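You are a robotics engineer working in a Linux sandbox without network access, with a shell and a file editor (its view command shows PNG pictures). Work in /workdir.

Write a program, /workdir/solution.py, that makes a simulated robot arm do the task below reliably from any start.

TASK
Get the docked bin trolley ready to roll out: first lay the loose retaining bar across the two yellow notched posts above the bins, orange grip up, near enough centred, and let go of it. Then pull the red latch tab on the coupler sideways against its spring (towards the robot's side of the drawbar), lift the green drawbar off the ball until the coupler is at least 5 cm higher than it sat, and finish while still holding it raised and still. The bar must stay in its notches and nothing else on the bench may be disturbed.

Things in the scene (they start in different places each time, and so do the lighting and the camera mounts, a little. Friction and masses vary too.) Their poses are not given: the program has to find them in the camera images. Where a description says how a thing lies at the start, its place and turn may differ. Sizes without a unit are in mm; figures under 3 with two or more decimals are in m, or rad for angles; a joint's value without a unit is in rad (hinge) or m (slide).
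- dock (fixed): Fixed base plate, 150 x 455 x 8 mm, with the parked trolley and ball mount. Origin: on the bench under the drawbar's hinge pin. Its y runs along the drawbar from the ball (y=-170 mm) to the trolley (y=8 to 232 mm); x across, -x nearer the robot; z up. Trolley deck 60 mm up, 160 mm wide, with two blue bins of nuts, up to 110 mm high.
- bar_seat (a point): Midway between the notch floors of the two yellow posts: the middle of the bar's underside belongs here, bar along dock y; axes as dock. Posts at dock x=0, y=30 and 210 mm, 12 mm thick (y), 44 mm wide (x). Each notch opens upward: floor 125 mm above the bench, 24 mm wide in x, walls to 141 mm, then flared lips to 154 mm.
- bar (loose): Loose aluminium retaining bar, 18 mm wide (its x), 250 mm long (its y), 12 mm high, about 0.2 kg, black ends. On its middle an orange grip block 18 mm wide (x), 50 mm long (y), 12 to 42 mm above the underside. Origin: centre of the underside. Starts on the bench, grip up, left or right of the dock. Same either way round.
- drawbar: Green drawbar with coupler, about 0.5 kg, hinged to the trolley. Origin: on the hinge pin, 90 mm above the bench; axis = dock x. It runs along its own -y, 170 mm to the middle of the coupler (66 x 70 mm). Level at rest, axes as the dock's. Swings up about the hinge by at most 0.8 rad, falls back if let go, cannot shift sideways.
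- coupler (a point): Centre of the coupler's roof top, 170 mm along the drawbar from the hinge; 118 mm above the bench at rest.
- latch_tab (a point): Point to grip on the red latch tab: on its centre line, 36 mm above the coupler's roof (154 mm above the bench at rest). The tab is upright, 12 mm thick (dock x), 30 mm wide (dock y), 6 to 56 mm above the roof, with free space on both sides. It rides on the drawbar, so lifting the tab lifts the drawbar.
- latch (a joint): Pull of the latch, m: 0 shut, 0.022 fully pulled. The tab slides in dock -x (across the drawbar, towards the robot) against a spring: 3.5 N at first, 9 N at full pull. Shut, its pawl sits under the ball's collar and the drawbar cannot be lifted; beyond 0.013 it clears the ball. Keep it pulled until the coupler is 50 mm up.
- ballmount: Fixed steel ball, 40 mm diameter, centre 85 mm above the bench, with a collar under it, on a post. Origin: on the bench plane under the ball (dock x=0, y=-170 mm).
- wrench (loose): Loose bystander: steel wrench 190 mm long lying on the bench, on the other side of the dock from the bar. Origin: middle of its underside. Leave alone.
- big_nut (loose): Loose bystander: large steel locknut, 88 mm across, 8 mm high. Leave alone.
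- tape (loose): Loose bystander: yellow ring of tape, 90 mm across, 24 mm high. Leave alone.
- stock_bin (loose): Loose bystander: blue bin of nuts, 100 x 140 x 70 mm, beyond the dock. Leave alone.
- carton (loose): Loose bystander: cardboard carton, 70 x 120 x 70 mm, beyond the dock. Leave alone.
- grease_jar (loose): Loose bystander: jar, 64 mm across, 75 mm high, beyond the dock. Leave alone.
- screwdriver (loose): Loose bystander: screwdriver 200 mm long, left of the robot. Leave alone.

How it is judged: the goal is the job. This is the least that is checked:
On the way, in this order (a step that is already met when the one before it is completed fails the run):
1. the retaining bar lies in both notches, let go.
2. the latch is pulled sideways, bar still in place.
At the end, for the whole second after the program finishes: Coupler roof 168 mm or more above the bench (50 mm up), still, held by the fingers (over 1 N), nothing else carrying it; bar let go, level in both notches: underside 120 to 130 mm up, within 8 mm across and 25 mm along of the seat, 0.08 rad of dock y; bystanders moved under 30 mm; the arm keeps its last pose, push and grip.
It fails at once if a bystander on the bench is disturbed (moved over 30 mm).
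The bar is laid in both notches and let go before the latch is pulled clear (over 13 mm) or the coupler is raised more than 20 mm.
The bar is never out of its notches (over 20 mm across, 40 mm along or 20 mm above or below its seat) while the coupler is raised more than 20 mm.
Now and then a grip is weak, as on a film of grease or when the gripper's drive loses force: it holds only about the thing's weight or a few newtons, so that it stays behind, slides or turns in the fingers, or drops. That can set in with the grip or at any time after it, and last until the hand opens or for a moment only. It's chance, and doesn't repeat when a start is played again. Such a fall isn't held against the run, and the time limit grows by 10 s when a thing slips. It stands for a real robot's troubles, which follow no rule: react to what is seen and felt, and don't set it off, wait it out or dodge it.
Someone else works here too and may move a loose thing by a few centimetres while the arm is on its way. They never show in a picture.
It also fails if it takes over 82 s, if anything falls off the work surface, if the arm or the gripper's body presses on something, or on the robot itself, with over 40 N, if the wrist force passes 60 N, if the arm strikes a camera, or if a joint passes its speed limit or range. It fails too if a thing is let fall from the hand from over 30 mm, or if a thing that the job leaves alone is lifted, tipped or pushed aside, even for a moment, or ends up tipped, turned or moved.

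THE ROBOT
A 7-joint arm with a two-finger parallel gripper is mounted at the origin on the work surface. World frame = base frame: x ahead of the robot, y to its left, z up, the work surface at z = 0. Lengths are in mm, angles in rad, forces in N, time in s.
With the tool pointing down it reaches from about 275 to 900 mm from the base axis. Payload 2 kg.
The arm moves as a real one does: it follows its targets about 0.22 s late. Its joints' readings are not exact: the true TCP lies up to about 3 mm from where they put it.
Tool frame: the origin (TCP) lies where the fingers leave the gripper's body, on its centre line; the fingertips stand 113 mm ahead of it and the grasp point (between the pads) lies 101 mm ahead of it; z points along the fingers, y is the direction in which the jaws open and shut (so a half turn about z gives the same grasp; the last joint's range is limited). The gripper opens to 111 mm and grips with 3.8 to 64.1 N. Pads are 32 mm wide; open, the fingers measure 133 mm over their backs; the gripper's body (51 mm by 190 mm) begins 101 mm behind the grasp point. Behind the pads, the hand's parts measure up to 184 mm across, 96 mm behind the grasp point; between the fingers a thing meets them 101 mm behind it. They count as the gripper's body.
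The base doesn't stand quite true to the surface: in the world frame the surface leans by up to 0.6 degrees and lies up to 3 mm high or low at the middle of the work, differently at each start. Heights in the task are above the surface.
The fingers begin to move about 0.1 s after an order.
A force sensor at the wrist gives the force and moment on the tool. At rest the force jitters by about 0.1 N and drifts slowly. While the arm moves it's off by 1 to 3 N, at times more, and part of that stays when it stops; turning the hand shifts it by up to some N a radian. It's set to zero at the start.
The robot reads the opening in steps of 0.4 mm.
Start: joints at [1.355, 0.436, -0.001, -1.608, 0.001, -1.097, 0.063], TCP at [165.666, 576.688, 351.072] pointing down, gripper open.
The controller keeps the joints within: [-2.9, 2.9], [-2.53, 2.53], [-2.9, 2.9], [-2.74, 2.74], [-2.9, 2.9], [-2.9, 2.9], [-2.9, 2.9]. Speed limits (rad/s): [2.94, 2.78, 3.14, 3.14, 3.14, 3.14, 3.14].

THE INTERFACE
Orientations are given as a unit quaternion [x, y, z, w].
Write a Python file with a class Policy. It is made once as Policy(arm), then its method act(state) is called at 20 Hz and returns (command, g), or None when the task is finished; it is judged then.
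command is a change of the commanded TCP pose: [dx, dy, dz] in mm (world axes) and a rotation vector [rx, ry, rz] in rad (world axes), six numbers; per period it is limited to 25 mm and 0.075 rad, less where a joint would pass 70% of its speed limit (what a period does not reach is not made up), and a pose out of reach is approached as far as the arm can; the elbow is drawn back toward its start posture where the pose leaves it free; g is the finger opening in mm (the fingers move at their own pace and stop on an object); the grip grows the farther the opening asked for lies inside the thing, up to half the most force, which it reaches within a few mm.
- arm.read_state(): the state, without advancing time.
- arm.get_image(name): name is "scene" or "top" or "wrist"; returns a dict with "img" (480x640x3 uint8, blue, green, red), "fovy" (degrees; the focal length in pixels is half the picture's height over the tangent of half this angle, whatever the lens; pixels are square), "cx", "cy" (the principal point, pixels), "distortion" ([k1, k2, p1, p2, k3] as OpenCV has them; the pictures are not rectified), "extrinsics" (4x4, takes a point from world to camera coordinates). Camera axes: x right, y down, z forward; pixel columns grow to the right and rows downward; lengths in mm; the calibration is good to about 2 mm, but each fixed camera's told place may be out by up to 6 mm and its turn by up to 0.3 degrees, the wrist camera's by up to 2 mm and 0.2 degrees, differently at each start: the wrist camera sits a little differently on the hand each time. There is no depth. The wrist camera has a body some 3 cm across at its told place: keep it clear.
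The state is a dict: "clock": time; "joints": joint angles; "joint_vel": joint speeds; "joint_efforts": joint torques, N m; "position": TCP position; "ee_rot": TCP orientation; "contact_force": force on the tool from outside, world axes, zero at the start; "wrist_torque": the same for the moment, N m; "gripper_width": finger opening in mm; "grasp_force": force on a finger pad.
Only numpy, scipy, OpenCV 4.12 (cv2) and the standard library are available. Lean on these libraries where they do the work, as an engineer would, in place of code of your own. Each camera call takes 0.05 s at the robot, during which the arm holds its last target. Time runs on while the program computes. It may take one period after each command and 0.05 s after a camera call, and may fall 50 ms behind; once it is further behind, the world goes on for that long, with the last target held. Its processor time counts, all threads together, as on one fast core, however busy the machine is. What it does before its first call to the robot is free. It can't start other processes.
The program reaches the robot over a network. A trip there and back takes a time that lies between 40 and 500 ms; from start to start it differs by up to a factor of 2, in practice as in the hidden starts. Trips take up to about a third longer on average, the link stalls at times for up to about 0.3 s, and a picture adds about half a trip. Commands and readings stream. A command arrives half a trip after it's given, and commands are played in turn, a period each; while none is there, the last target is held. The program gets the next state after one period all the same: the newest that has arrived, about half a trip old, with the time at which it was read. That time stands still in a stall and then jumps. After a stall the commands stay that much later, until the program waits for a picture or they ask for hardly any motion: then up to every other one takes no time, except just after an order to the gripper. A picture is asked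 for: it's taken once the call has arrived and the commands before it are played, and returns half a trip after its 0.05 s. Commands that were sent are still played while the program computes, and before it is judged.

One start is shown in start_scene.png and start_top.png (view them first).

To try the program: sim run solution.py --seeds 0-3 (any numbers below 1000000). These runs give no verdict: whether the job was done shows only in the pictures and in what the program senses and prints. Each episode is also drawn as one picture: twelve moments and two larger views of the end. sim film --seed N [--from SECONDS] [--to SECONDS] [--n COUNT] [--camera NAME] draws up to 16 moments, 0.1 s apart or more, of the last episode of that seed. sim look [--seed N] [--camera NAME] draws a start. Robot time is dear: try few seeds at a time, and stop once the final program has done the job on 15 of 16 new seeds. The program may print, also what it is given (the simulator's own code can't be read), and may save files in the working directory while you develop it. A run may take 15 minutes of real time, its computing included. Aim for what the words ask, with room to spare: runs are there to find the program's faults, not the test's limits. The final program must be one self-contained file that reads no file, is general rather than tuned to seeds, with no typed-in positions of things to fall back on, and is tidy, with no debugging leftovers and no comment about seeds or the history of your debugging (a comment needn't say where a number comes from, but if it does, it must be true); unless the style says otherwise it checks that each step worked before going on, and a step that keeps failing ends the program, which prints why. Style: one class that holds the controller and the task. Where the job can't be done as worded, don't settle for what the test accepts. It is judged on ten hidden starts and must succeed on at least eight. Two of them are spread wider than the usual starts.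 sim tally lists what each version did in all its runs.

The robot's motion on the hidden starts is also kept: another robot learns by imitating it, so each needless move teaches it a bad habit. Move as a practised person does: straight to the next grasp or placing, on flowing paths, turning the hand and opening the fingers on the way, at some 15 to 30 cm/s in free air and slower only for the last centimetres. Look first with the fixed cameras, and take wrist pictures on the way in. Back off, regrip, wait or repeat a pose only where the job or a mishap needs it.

View /workdir/start_scene.png

View /workdir/start_top.png

```bash
cd /workdir; ls -la; sim --help; sim run --help; sim look --help; sim film --help; nproc; python3 -V
```

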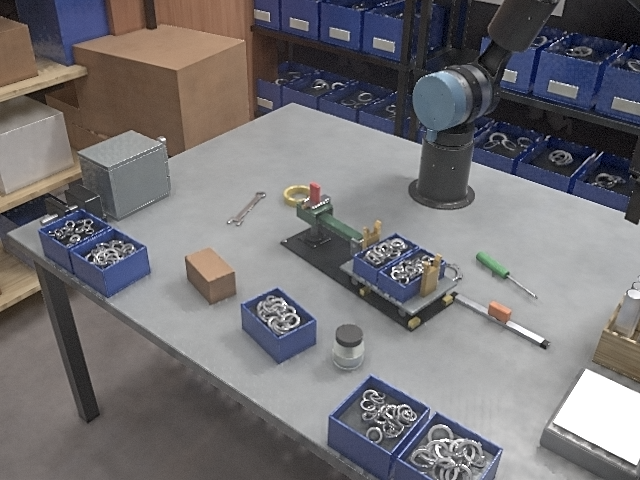

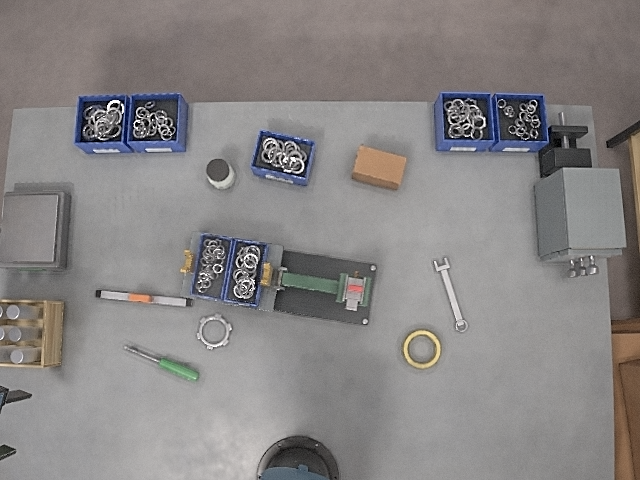

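```text
total 920
drwxr-xr-x  3 agent agent   4096 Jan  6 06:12 .
drwxr-xr-x 23 root  root    4096 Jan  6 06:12 ..
drwxr-xr-x  2 agent agent   4096 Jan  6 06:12 pics
-rw-r--r--  1 agent agent 478671 Jan  1  1970 start_scene.png
-rw-r--r--  1 agent agent 447710 Jan  1  1970 start_top.png
usage: sim [-h] {run,look,film,tally} ...

positional arguments:
  {run,look,film,tally}

options:
  -h, --help            show this help message and exit
usage: sim run [-h] [--seeds SEEDS] [--film] program

positional arguments:
  program

options:
  -h, --help     show this help message and exit
  --seeds SEEDS
  --film
usage: sim look [-h] [--seed SEED] [--camera CAMERA]

options:
  -h, --help       show this help message and exit
  --seed SEED
  --camera CAMERA
usage: sim film [-h] [--seed SEED] [--from START] [--to STOP] [--n N]
                [--camera CAMERA]

options:
  -h, --help       show this help message and exit
  --seed SEED
  --from START
  --to STOP
  --n N
  --camera CAMERA
4
Python 3.13.15
```

```bash
cd /workdir; for s in 1 2 3; do sim look --seed $s --camera top; done; sim look --seed 1 --camera wrist; sim look --seed 1; ls -la pics; sim tally; python3 -c "import scipy,cv2,numpy;print(scipy.__version__,cv2.__version__,numpy.__version__)"; pip list 2>/dev/null
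```

```text
picture: /workdir/pics/look_1.png
picture: /workdir/pics/look_2.png
picture: /workdir/pics/look_3.png
picture: /workdir/pics/look_4.png
picture: /workdir/pics/look_5.png
total 2160
drwxr-xr-x 2 agent agent   4096 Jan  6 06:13 .
drwxr-xr-x 3 agent agent   4096 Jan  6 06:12 ..
-rw-r--r-- 1 agent agent 447124 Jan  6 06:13 look_1.png
-rw-r--r-- 1 agent agent 450467 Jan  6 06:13 look_2.png
-rw-r--r-- 1 agent agent 449269 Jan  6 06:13 look_3.png
-rw-r--r-- 1 agent agent 370411 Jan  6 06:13 look_4.png
-rw-r--r-- 1 agent agent 478585 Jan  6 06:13 look_5.png
no runs yet
1.16.1 4.12.0 2.3.5
```

View /workdir/pics/look_1.png

View /workdir/pics/look_2.png

View /workdir/pics/look_3.png

View /workdir/pics/look_4.png

View /workdir/pics/look_5.png

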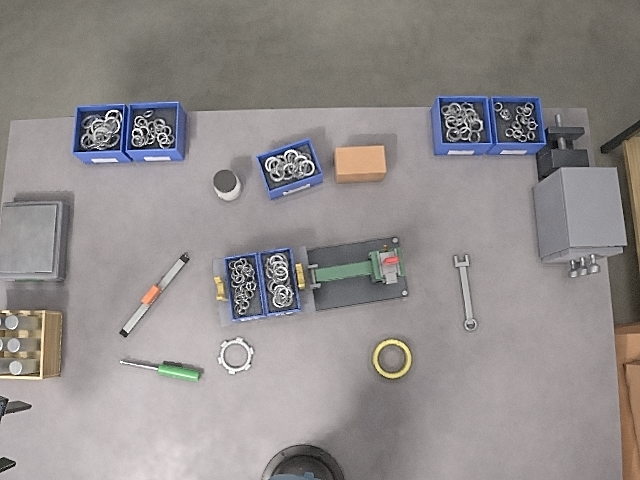

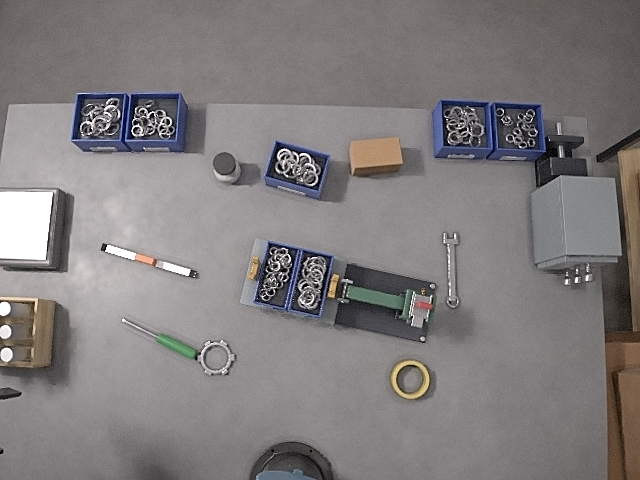

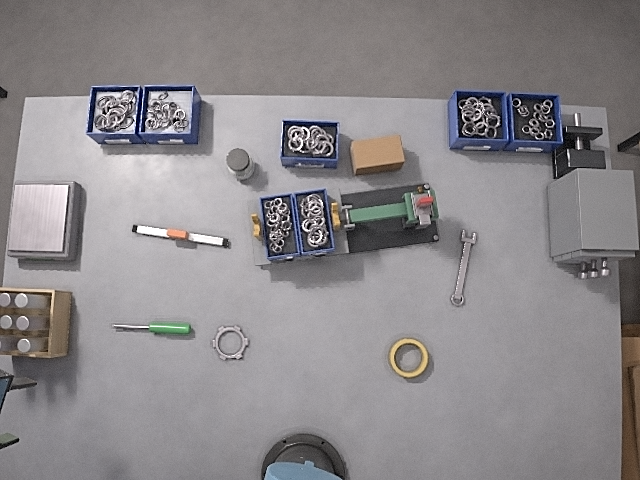

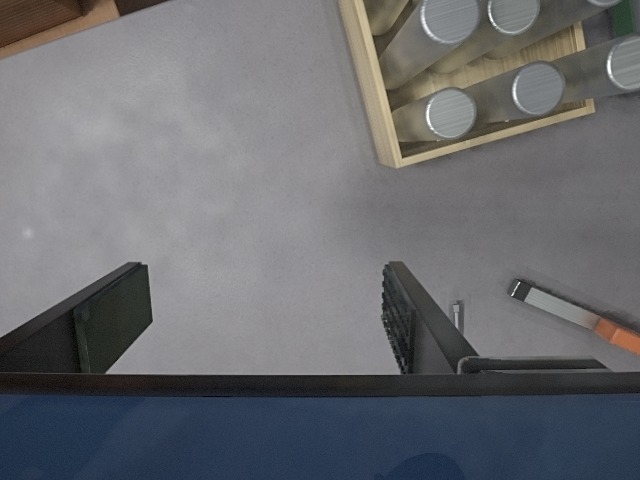

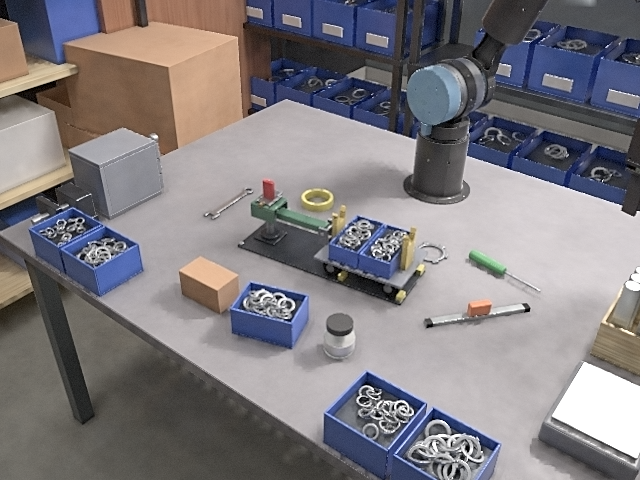

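```bash
cd /workdir; mkdir -p dev data; cat > dev/probe0.py <<'E'
import numpy as np, pickle, time, os
np.set_printoptions(precision=3, suppress=True, linewidth=160)
class Policy:
    def __init__(s, arm):
        s.arm=arm
    def act(s, st):
        print(st)
        d={'st':st}
        for n in ('top','scene','wrist'):
            im=s.arm.get_image(n); d[n]=im
            print(n,{k:v for k,v in im.items() if k!='img'}, s.arm.read_state()['clock'])
        k=len([f for f in os.listdir('/workdir/data') if f.startswith('p0')])
        pickle.dump(d,open('/workdir/data/p0_%d_%d.pkl'%(k,int(d['top']['img'].sum())),'wb'))
        return None
E
sim run dev/probe0.py --seeds 0-1; ls data
```

```text
seed 0: ran (2.28 s)
  peaks (forces smoothed over 0.04 s; joint_speed as a share of its limit): {'wrist_N': 0.02, 'joint_speed': 0.0}
  printed:
    {'clock': 0.0, 'joints': array([ 1.355,  0.437, -0.001, -1.608,  0.001, -1.097,  0.063]), 'joint_vel': array([-0.001, -0.001, -0.001,  0.   ,  0.001,  0.002,  0.   ]), 'joint_efforts': array([ -0.031, -39.36 ,  -2.07 ,  15.178,  -0.696,  -0.014,   0.014]), 'position': array([165.609, 576.72 , 350.649]), 'ee_rot': array([ 0.799,  0.602, -0.   ,  0.   ]), 'contact_force': array([0., 0., 0.]), 'wrist_torque': array([-0.004, -0.002, -0.006]), 'grasp_force': 0.0, 'gripper_width': 111.078}
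    top {'fovy': 50.194072683400904, 'cx': 316.23760231625545, 'cy': 239.66177199996423, 'distortion': array([-0.123,  0.   ,  0.   ,  0.   ,  0.   ]), 'extrinsics': array([[  -0.007,   -1.   ,   -0.004,  -45.919],
           [  -0.985,    0.008,   -0.17 ,  582.516],
           [   0.17 ,    0.002,   -0.985, 1158.577],
           [   0.   ,    0.   ,    0.   ,    1.   ]])} 0.2333
    scene {'fovy': 41.34249100950064, 'cx': 314.06049778078045, 'cy': 237.11835964349928, 'distortion': array([-0.055,  0.   ,  0.   ,  0.   ,  0.   ]), 'extrinsics': array([[  -0.633,    0.774,    0.013,  374.82 ],
           [   0.438,    0.371,   -0.819, -142.453],
           [  -0.639,   -0.512,   -0.574, 1916.883],
           [   0.   ,    0.   ,    0.   ,    1.   ]])} 0.5417
    wrist {'fovy': 58.19086284702932, 'cx': 317.32361356803113, 'cy': 240.85334838779215, 'distortion': array([-0.037,  0.   ,  0.   ,  0.   ,  0.   ]), 'extrinsics': array([[  0.961,  -0.277,  -0.   , -23.848],
           [ -0.27 ,  -0.938,   0.219, 557.392],
           [ -0.061,  -0.211,  -0.976, 570.676],
           [  0.   ,   0.   ,   0.   ,   1.   ]])} 0.8917
seed 1: ran (2.08 s)
  peaks (forces smoothed over 0.04 s; joint_speed as a share of its limit): {'wrist_N': 0.03, 'joint_speed': 0.0}
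  printed:
    {'clock': 0.0, 'joints': array([ 1.355,  0.436, -0.001, -1.609,  0.001, -1.097,  0.063]), 'joint_vel': array([-0.001,  0.   ,  0.002,  0.001,  0.001,  0.002,  0.001]), 'joint_efforts': array([ -0.353, -44.624,  -2.134,  13.934,  -0.703,   0.015,   0.014]), 'position': array([165.523, 576.361, 350.761]), 'ee_rot': array([ 0.799,  0.602, -0.   ,  0.   ]), 'contact_force': array([0., 0., 0.]), 'wrist_torque': array([ 0.006, -0.013,  0.004]), 'grasp_force': 0.0, 'gripper_width': 111.078}
    top {'fovy': 50.194072683400904, 'cx': 316.23760231625545, 'cy': 239.66177199996423, 'distortion': array([-0.123,  0.   ,  0.   ,  0.   ,  0.   ]), 'extrinsics': array([[  -0.02 ,   -1.   ,   -0.004,  -23.265],
           [  -0.985,    0.02 ,   -0.17 ,  579.423],
           [   0.17 ,    0.   ,   -0.985, 1179.097],
           [   0.   ,    0.   ,    0.   ,    1.   ]])} 0.175
    scene {'fovy': 41.34249100950064, 'cx': 314.06049778078045, 'cy': 237.11835964349928, 'distortion': array([-0.055,  0.   ,  0.   ,  0.   ,  0.   ]), 'extrinsics': array([[  -0.618,    0.786,    0.012,  364.09 ],
           [   0.432,    0.353,   -0.83 , -153.174],
           [  -0.656,   -0.508,   -0.558, 1893.533],
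           [   0.   ,    0.   ,    0.   ,    1.   ]])} 0.4583
    wrist {'fovy': 58.19086284702932, 'cx': 317.32361356803113, 'cy': 240.85334838779215, 'distortion': array([-0.037,  0.   ,  0.   ,  0.   ,  0.   ]), 'extrinsics': array([[  0.961,  -0.277,  -0.   , -23.869],
           [ -0.27 ,  -0.938,   0.219, 556.935],
           [ -0.061,  -0.211,  -0.976, 570.762],
           [  0.   ,   0.   ,   0.   ,   1.   ]])} 0.7167
2 run
p0_0_131009165.pkl
p0_1_130011054.pkl
```

```bash
cd /workdir; cat > dev/a.py <<'E'
import pickle,glob,numpy as np,cv2
from scipy.spatial.transform import Rotation as R
np.set_printoptions(precision=4, suppress=True, linewidth=160)
for f in sorted(glob.glob('data/p0*')):
    d=pickle.load(open(f,'rb'))
    st=d['st'];T=np.eye(4);T[:3,:3]=R.from_quat(st['ee_rot']).as_matrix();T[:3,3]=st['position']
    print(T)
    print(np.linalg.inv(T)@np.linalg.inv(d['wrist']['extrinsics']))
    for n in ('top','scene'): print(n,np.linalg.inv(d[n]['extrinsics'])[:3,3])
    a=cv2.resize(d['top']['img'][200:360,80:440],None,fx=4,fy=4,interpolation=cv2.INTER_CUBIC)
    b=cv2.resize(d['scene']['img'][160:360,220:580],None,fx=4,fy=4,interpolation=cv2.INTER_CUBIC)
cv2.imwrite('pics/z.png',np.vstack([a,b]))
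E
python3 dev/a.py; for s in $(seq 4 27); do sim look --seed $s --camera top; done >/dev/null; python3 -c "
import cv2,numpy as np
I=[cv2.resize(cv2.imread('pics/look_%d.png'%i)[80:440],None,fx=.7,fy=.7,interpolation=cv2.INTER_AREA) for i in range(6,30)]
cv2.imwrite('pics/m.png',np.vstack([np.hstack(I[i:i+4]) for i in range(0,24,4)]))"
```

View /workdir/pics/z.png

View /workdir/pics/m.png

```text
[[  0.2761   0.9611  -0.0003 165.5232]
 [  0.9611  -0.2761  -0.0008 576.3615]
 [ -0.0008  -0.0001  -1.     350.7606]
 [  0.       0.       0.       1.    ]]
[[ -0.0004  -0.9758  -0.2185  68.8092]
 [  1.      -0.0004  -0.0001  24.2545]
 [  0.      -0.2185   0.9758 -84.0246]
 [  0.       0.       0.       1.    ]]
top [ 369.6097  -35.1803 1260.434 ]
scene [1534.2055  729.5695  924.8953]
[[  0.2761   0.9611  -0.0003 165.6088]
 [  0.9611  -0.2761  -0.0007 576.72  ]
 [ -0.0007  -0.0001  -1.     350.6487]
 [  0.       0.       0.       1.    ]]
[[ -0.0004  -0.9758  -0.2185  68.8188]
 [  1.      -0.0004  -0.0001  24.2547]
 [  0.      -0.2185   0.9758 -84.0352]
 [  0.       0.       0.       1.    ]]
top [ 376.8952  -53.3481 1240.4996]
scene [1523.8956  745.0392  978.7143]
```

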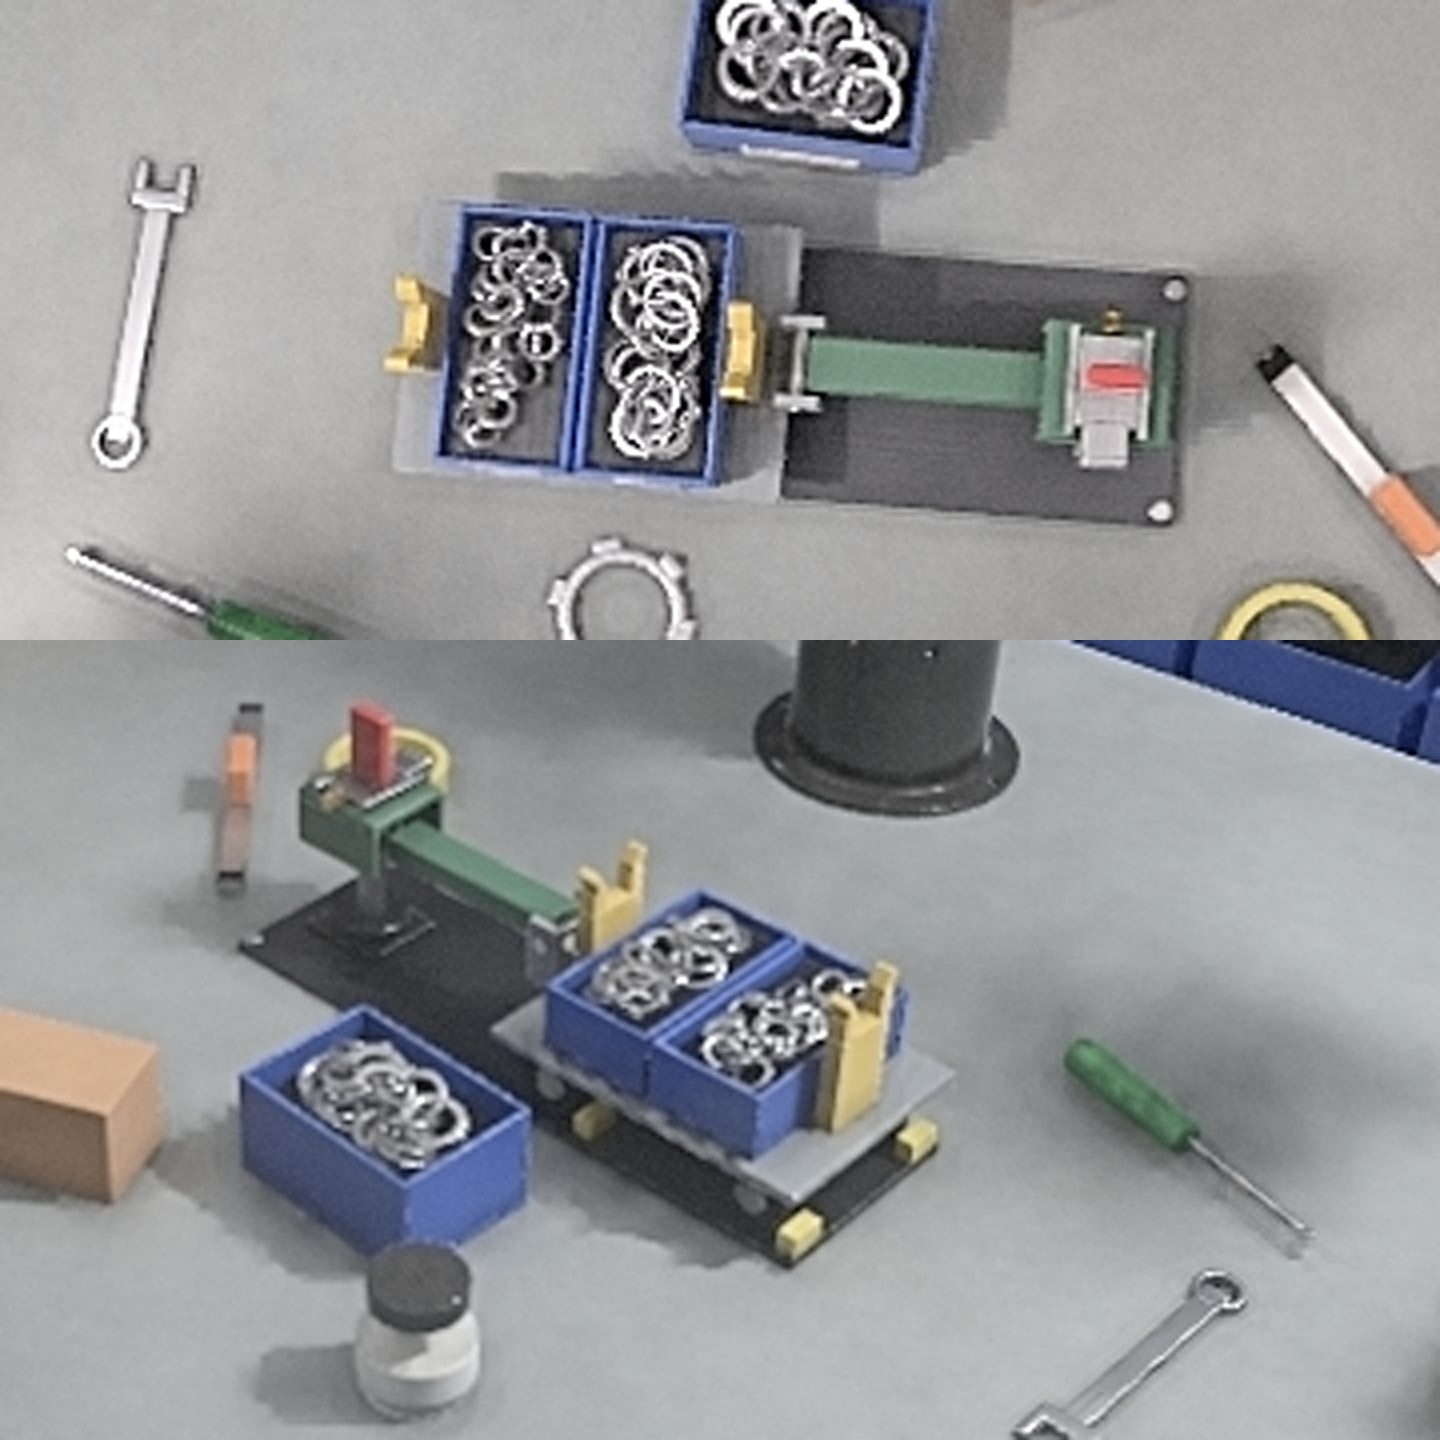

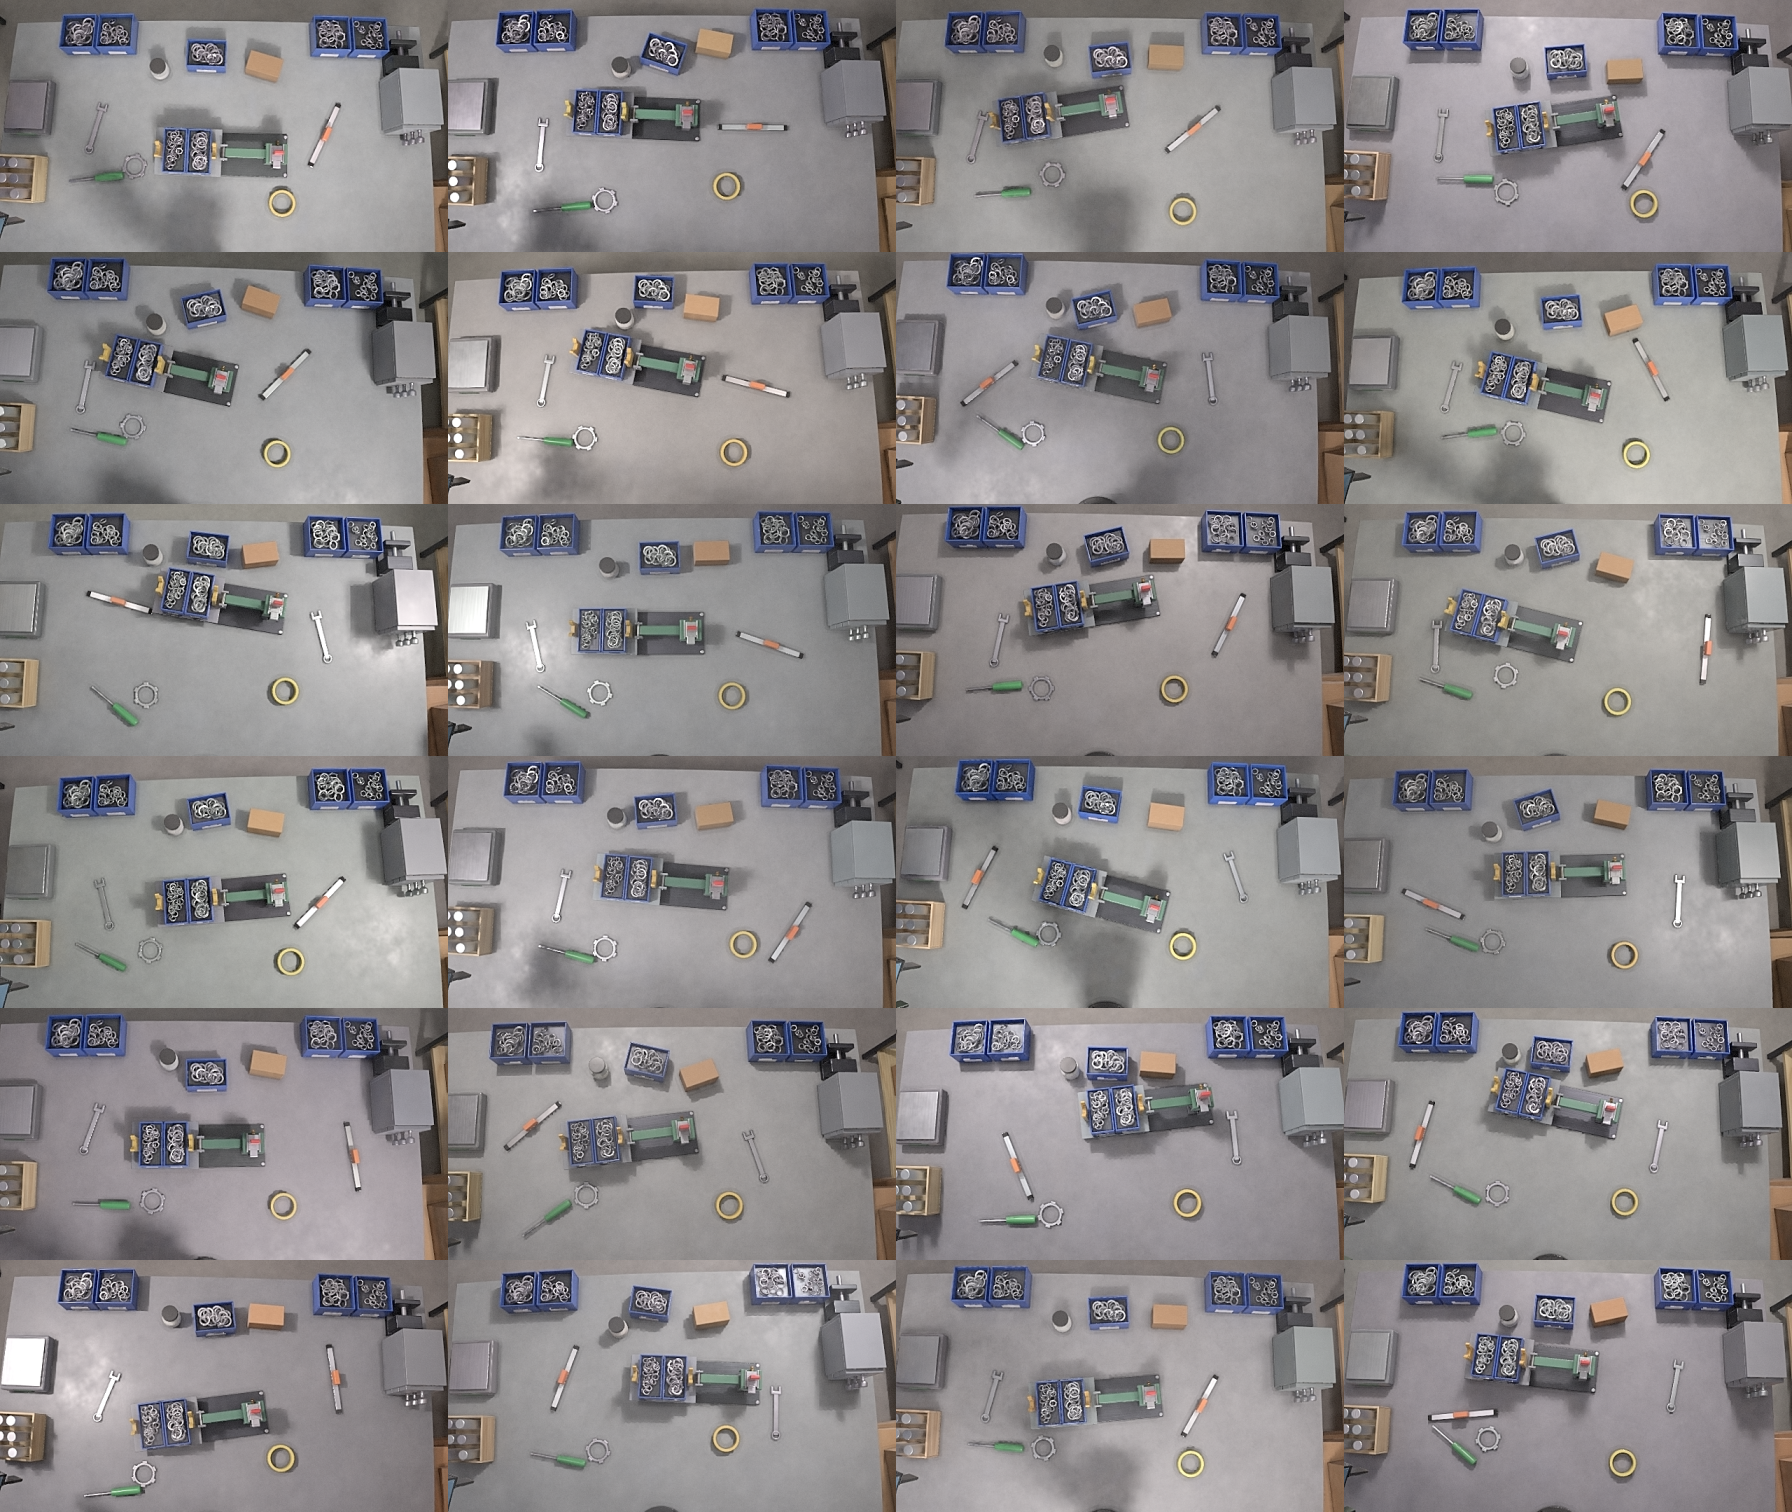

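```bash
cd /workdir; cat > dev/b.py <<'E'
import cv2,numpy as np
for i in [1,2,3,6,7,8,11,12,14,16,22,26]:
    im=cv2.imread('pics/look_%d.png'%i)
    hsv=cv2.cvtColor(cv2.GaussianBlur(im,(3,3),0),cv2.COLOR_BGR2HSV)
    h=(hsv[...,0].astype(int)+30)%180-30
    m=((h>-15)&(h<40)&(hsv[...,1]>80)&(hsv[...,2]>70)).astype(np.uint8)
    n,l,s,c=cv2.connectedComponentsWithStats(m)
    print(i)
    for k in range(1,n):
        if s[k,4]>20 and 70<c[k,0]<560:
            q=l==k
            print('  ',c[k].round(),s[k,4],'H',np.percentile(h[q],[10,50,90]),'S',np.percentile(hsv[...,1][q],[10,50,90]).round(),'V',np.percentile(hsv[...,2][q],[10,50,90]).round())
E
python3 dev/b.py
```

```text
1
   [360. 163.] 1457 H [13. 13. 14.] S [88. 97. 99.] V [170. 218. 220.]
   [391. 260.] 87 H [0. 1. 2.] S [ 86. 109. 120.] V [169. 192. 225.]
   [300. 276.] 138 H [21.7 22.  23. ] S [ 83.  96. 113.] V [123. 192. 213.]
   [220. 287.] 107 H [21. 22. 22.] S [ 83.  95. 107.] V [166. 207. 229.]
   [151. 294.] 197 H [ 8.6  9.  10. ] S [ 88. 116. 128.] V [166. 226. 250.]
   [391. 360.] 475 H [23. 25. 25.] S [82. 86. 97.] V [112. 181. 229.]
2
   [376. 156.] 1470 H [13. 14. 14.] S [ 87.  97. 104.] V [ 87. 180. 183.]
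   [146. 259.] 133 H [9. 9. 9.] S [ 85.  94. 103.] V [150. 230. 247.]
   [254. 268.] 117 H [16. 18. 18.] S [ 86.  98. 116.] V [129. 180. 199.]
   [333. 286.] 154 H [17. 18. 18.] S [ 84. 103. 124.] V [ 90. 178. 204.]
   [425. 305.] 87 H [-1.  0.  2.] S [ 84. 104. 124.] V [139. 163. 177.]
   [411. 379.] 664 H [20. 21. 22.] S [ 83.  90. 104.] V [102. 180. 214.]
3
   [378. 155.] 1355 H [13. 14. 15.] S [85. 91. 98.] V [ 83. 185. 188.]
   [425. 200.] 92 H [0. 0. 2.] S [ 91. 111. 127.] V [140. 176. 195.]
   [336. 216.] 154 H [17. 18. 18.] S [ 85. 101. 124.] V [116. 159. 212.]
   [256. 226.] 120 H [16. 17. 18.] S [ 87.  98. 129.] V [112. 158. 220.]
   [177. 234.] 147 H [8. 9. 9.] S [ 88. 105. 115.] V [132. 231. 247.]
   [409. 359.] 565 H [19. 20. 21.] S [84. 90. 99.] V [116. 196. 220.]
6
   [377. 174.] 1324 H [14. 14. 14.] S [85. 94. 95.] V [177. 189. 191.]
   [466. 271.] 168 H [8. 8. 9.] S [ 90. 115. 128.] V [150. 232. 250.]
   [226. 292.] 140 H [17. 18. 19.] S [ 86. 100. 115.] V [153. 184. 231.]
   [306. 294.] 101 H [18. 19. 19.] S [ 84.  99. 116.] V [144. 197. 241.]
   [397. 297.] 76 H [-1.  0.  1.] S [ 86. 105. 118.] V [162. 214. 238.]
   [402. 370.] 401 H [21. 21. 22.] S [ 82.  86. 108.] V [ 98. 206. 248.]
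7
   [380. 142.] 1405 H [15. 15. 16.] S [87. 95. 96.] V [154. 190. 193.]
   [172. 235.] 139 H [19. 22. 22.] S [ 85.  97. 111.] V [111. 188. 227.]
   [253. 239.] 152 H [22. 22. 23.] S [ 86. 103. 120.] V [ 98. 180. 223.]
   [342. 240.] 80 H [-1. -1.  0.] S [ 94. 114. 131.] V [160. 185. 196.]
   [438. 260.] 187 H [8. 8. 9.] S [ 86. 114. 135.] V [135. 198. 216.]
   [399. 344.] 573 H [21. 21. 22.] S [82. 88. 99.] V [106. 195. 224.]
8
   [386. 160.] 1280 H [15. 15. 15.] S [84. 90. 91.] V [173. 177. 180.]
   [306. 222.] 92 H [-1.  0.  0.] S [ 85. 106. 125.] V [167. 206. 221.]
   [219. 238.] 130 H [17. 18. 19.] S [ 84.  97. 112.] V [123. 158. 213.]
   [140. 250.] 155 H [16. 18. 19.] S [ 87. 102. 111.] V [ 90. 127. 169.]
   [426. 263.] 158 H [ 9. 10. 10.] S [ 84.  99. 114.] V [150. 222. 234.]
   [398. 367.] 34 H [22. 22. 23.] S [81. 82. 87.] V [128. 163. 203.]
   [413. 390.] 209 H [22. 22. 23.] S [ 81.  87. 100.] V [109. 188. 235.]
11
   [361. 160.] 1446 H [13. 14. 14.] S [87. 95. 97.] V [169. 207. 210.]
   [182. 215.] 170 H [14. 18. 19.] S [ 88. 106. 124.] V [112. 183. 238.]
   [259. 230.] 178 H [17. 18. 19.] S [ 85. 106. 120.] V [128. 188. 235.]
   [346. 243.] 78 H [0. 1. 1.] S [ 86. 108. 126.] V [163. 195. 202.]
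   [442. 270.] 206 H [ 9.  9. 10.] S [ 89. 111. 130.] V [156. 218. 240.]
   [409. 366.] 695 H [19. 20. 20.] S [ 85.  92. 104.] V [115. 198. 236.]
12
   [366. 165.] 1274 H [13. 13. 13.] S [86. 95. 96.] V [166. 170. 173.]
   [202. 223.] 112 H [19. 20. 21.] S [ 86.  96. 104.] V [116. 169. 213.]
   [279. 240.] 121 H [21. 21. 22.] S [ 86.  97. 112.] V [126. 173. 208.]
   [368. 257.] 75 H [-1.  0.  0.] S [ 86. 111. 122.] V [146. 171. 182.]
   [129. 267.] 171 H [7. 8. 8.] S [ 87. 111. 124.] V [141. 185. 202.]
   [394. 353.] 166 H [24. 25. 26.] S [81. 86. 91.] V [ 95. 135. 179.]
14
   [372. 152.] 1355 H [13. 13. 13.] S [85. 92. 94.] V [121. 199. 202.]
   [228. 196.] 176 H [19. 20. 20.] S [ 86. 100. 118.] V [122. 187. 216.]
   [307. 210.] 142 H [19. 20. 20.] S [ 83.  98. 117.] V [117. 180. 217.]
   [168. 218.] 162 H [ 9.  9. 10.] S [ 86. 102. 112.] V [151. 204. 224.]
   [397. 221.] 66 H [0. 0. 1.] S [ 83. 108. 118.] V [158. 188. 202.]
   [417. 346.] 201 H [24. 24. 25.] S [ 82.  96. 123.] V [ 81. 159. 234.]
   [392. 350.] 115 H [24. 25. 25.] S [ 82.  89. 100.] V [ 83. 125. 206.]
16
   [388. 143.] 1024 H [13. 14. 14.] S [85. 90. 91.] V [186. 188. 190.]
   [362. 145.] 34 H [12. 12. 13.] S [82. 85. 89.] V [ 91. 110. 129.]
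   [389. 159.] 253 H [11. 12. 13.] S [ 84.  97. 122.] V [ 72.  80. 121.]
   [356. 200.] 86 H [-2. -1.  0.] S [ 90. 112. 128.] V [122. 168. 207.]
   [268. 217.] 138 H [18. 18. 19.] S [ 84.  99. 119.] V [100. 160. 200.]
   [188. 229.] 182 H [17. 18. 19.] S [ 84. 101. 121.] V [117. 154. 196.]
   [479. 250.] 189 H [8. 8. 9.] S [ 88. 114. 125.] V [135. 192. 218.]
   [396. 346.] 604 H [20. 21. 21.] S [ 84.  90. 115.] V [ 87. 178. 212.]
22
   [383. 160.] 1303 H [13. 14. 14.] S [85. 90. 91.] V [167. 191. 193.]
   [191. 273.] 194 H [18. 19. 20.] S [ 85. 102. 118.] V [128. 180. 210.]
   [273. 272.] 158 H [19. 20. 20.] S [ 88. 101. 118.] V [114. 182. 216.]
   [364. 270.] 67 H [-2. -1.  0.] S [ 85. 107. 120.] V [160. 191. 204.]
   [507. 291.] 174 H [ 8.  9. 10.] S [ 91. 114. 122.] V [134. 212. 234.]
   [388. 356.] 47 H [18.6 20.  21. ] S [82. 87. 92.] V [ 96. 134. 193.]
   [412. 370.] 103 H [19. 20. 21.] S [82. 88. 95.] V [110. 142. 199.]
26
   [380. 161.] 1539 H [12. 12. 13.] S [ 90. 100. 108.] V [106. 208. 210.]
   [480. 248.] 217 H [ 8.  9. 10.] S [ 89. 117. 135.] V [154. 205. 226.]
   [365. 296.] 77 H [-1.  0.  0.] S [ 89. 117. 129.] V [149. 180. 199.]
   [273. 308.] 153 H [17. 19. 19.] S [ 84.  98. 114.] V [104. 168. 217.]
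   [190. 317.] 64 H [16.3 18.  18. ] S [81. 88. 97.] V [144. 182. 218.]
   [402. 363.] 656 H [21. 22. 22.] S [ 83.  90. 103.] V [ 97. 194. 229.]
```

```bash
cd /workdir; cat > dev/probe1.py <<'E'
import numpy as np, pickle, cv2, itertools
from scipy.spatial.transform import Rotation as R
np.set_printoptions(precision=2, suppress=True, linewidth=160)
DT=.05
def rot(p): return R.from_euler('ZXY',[p[3],np.pi,p[4]])
def wrap(a,per=2*np.pi): return (a+per/2)%per-per/2
def back(v,uv,z):
    f=240/np.tan(np.radians(v['fovy'])/2);K=np.array([[f,0,v['cx']],[0,f,v['cy']],[0,0,1]])
    n=cv2.undistortPoints(np.array(uv,float).reshape(-1,1,2),K,v['distortion']).reshape(-1,2)
    T=np.linalg.inv(v['extrinsics']);d=np.c_[n,np.ones(len(n))]@T[:3,:3].T
    return T[:3,3]+d*((z-T[2,3])/d[:,2:3])
def blobs(v,lo,hi,z):
    hsv=cv2.cvtColor(cv2.GaussianBlur(v['img'],(3,3),0),cv2.COLOR_BGR2HSV)
    h=(hsv[...,0].astype(int)+30)%180-30
    m=((h>=lo)&(h<=hi)&(hsv[...,1]>70)&(hsv[...,2]>70)).astype(np.uint8)
    n,l,s,c=cv2.connectedComponentsWithStats(m)
    return [back(v,np.argwhere(l==k)[:,::-1],z) for k in np.argsort(-s[:,4]) if k and s[k,4]>35]
class Policy:
    def __init__(s, arm):
        s.arm=arm; s.gen=s.run(); s.log=[]; s.pics=[]; s.g=111
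    def act(s, st):
        s.st=st
        c=next(s.gen,None)
        if c is None:
            pickle.dump((s.log,s.pics),open('/workdir/data/p1_%d.pkl'%int(s.pics[0][1]['img'].sum()),'wb'));return None
        s.log.append((st,s.p.copy(),s.g))
        return c,s.g
    def pic(s,n):
        v=s.arm.get_image(n); s.pics.append((n,v,s.arm.read_state(),len(s.log))); return v
    def step(s,p):
        r=rot(p);t=p[:3]-r.apply([0,0,101.])
        c=np.r_[t-s.t,(r*s.r.inv()).as_rotvec()];s.t,s.r,s.p=t,r,p.copy();return c
    def move(s,*legs):
        P=[s.p];T=[0]
        for p,v in legs:
            p=np.array(p,float);d=p-P[-1];T.append(T[-1]+max(np.linalg.norm(d[:3])/v,abs(d[3:]).max()/1.1,1e-3));P.append(p)
        P=np.array(P);t=np.arange(-8,T[-1]/DT+9)*DT
        w=np.hanning(10)[1:-1];w/=w.sum()
        for p in np.array([np.convolve(np.interp(t,T,P[:,k]),w,'valid') for k in range(5)]).T: yield s.step(p)
    def hold(s,n):
        for _ in range(n): yield np.zeros(6)
    def run(s):
        s.r=R.from_quat(s.st['ee_rot']);s.t=s.st['position'].copy();x=s.r.apply([1,0,0])
        s.p=np.r_[s.t+s.r.apply([0,0,101.]),np.arctan2(x[1],x[0]),0]
        top=s.pic('top');s.pic('scene')
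        inb=lambda L:[b for b in L if 250<b[:,0].mean()<750 and abs(b[:,1].mean())<580 and len(b)<400]
        b=inb(blobs(top,5,11,35))[0];c=b.mean(0);d=np.linalg.svd(b[:,:2]-c[:2])[2][0]
        tab=inb(blobs(top,-8,4,160))[0].mean(0)
        Y=[b.mean(0) for b in inb(blobs(top,15,28,130))]
        a,b=min(itertools.permutations(Y,2),key=lambda q:abs(np.linalg.norm(q[0]-tab)-200)+abs(np.linalg.norm(q[1]-tab)-380)+abs(np.linalg.norm(q[1]-q[0])-180))
        seat=(a+b)/2;dy=np.arctan2(*(b-tab)[1::-1]);print(c,d,tab,seat,dy)
        az=np.arctan2(c[1],c[0]);yaw=az+.5+wrap(np.arctan2(d[1],d[0])-az-.5,np.pi)
        s.g=70
        yield from s.move(([c[0],c[1],230,yaw,0],280),([c[0],c[1],110,yaw,0],200))
        s.pic('wrist');yield from s.hold(10);v=s.pic('wrist')
        b=min(blobs(v,5,11,40),key=lambda b:np.linalg.norm(b.mean(0)-c)-len(b)/100);c=b.mean(0);d=np.linalg.svd(b[:,:2]-c[:2],full_matrices=False)[2][0]
        yaw+=wrap(np.arctan2(d[1],d[0])-yaw,np.pi);print(c,d)
        yield from s.move(([c[0],c[1],70,yaw,0],150),([c[0],c[1],28,yaw,0],100))
        s.g=0;yield from s.hold(25);s.pic('wrist')
        yield from s.move(([c[0],c[1],26,yaw,0],5));yield from s.hold(12)
        y2=yaw+wrap(dy-yaw,np.pi)
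        yield from s.move(([c[0],c[1],240,yaw,0],200),([seat[0],seat[1],240,y2,0],250))
        s.pic('wrist');yield from s.hold(10);s.pic('wrist')
        yield from s.move(([seat[0],seat[1],205,y2,0],100));yield from s.hold(10);s.pic('wrist');s.pic('top');s.pic('scene')
        yield from s.move(([seat[0],seat[1],240,y2,0],100),([tab[0],tab[1],240,y2,0],200));yield from s.hold(10);s.pic('wrist')
E
sim run dev/probe1.py --seeds 0-1; ls data
```

```text
seed 0: ran (22.22 s)
  peaks (forces smoothed over 0.04 s; joint_speed as a share of its limit): {'wrist_N': 42.33, 'joint_speed': 0.32}
  printed:
    [ 371.23 -319.5    35.  ] [-0.77 -0.64] [ 446.62 -138.98  160.  ] [471.86 150.11 130.  ] 1.4834504649770626
    [ 369.52 -325.99   40.  ] [-0.79 -0.61]
seed 1: ran (18.57 s)
  peaks (forces smoothed over 0.04 s; joint_speed as a share of its limit): {'wrist_N': 32.09, 'joint_speed': 0.42}
  printed:
    [454.94 367.86  35.  ] [-0.76  0.65] [ 512.09 -195.9   160.  ] [473.7   91.64 130.  ] 1.701816815006574
    [460.38 361.44  40.  ] [ 0.76 -0.65]
seed 0 drawn, picture: /workdir/pics/film_4_0.png
seed 1 drawn, picture: /workdir/pics/film_4_1.png
2 run
p0_0_131009165.pkl
p0_1_130011054.pkl
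p1_130011054.pkl
p1_131009165.pkl
```

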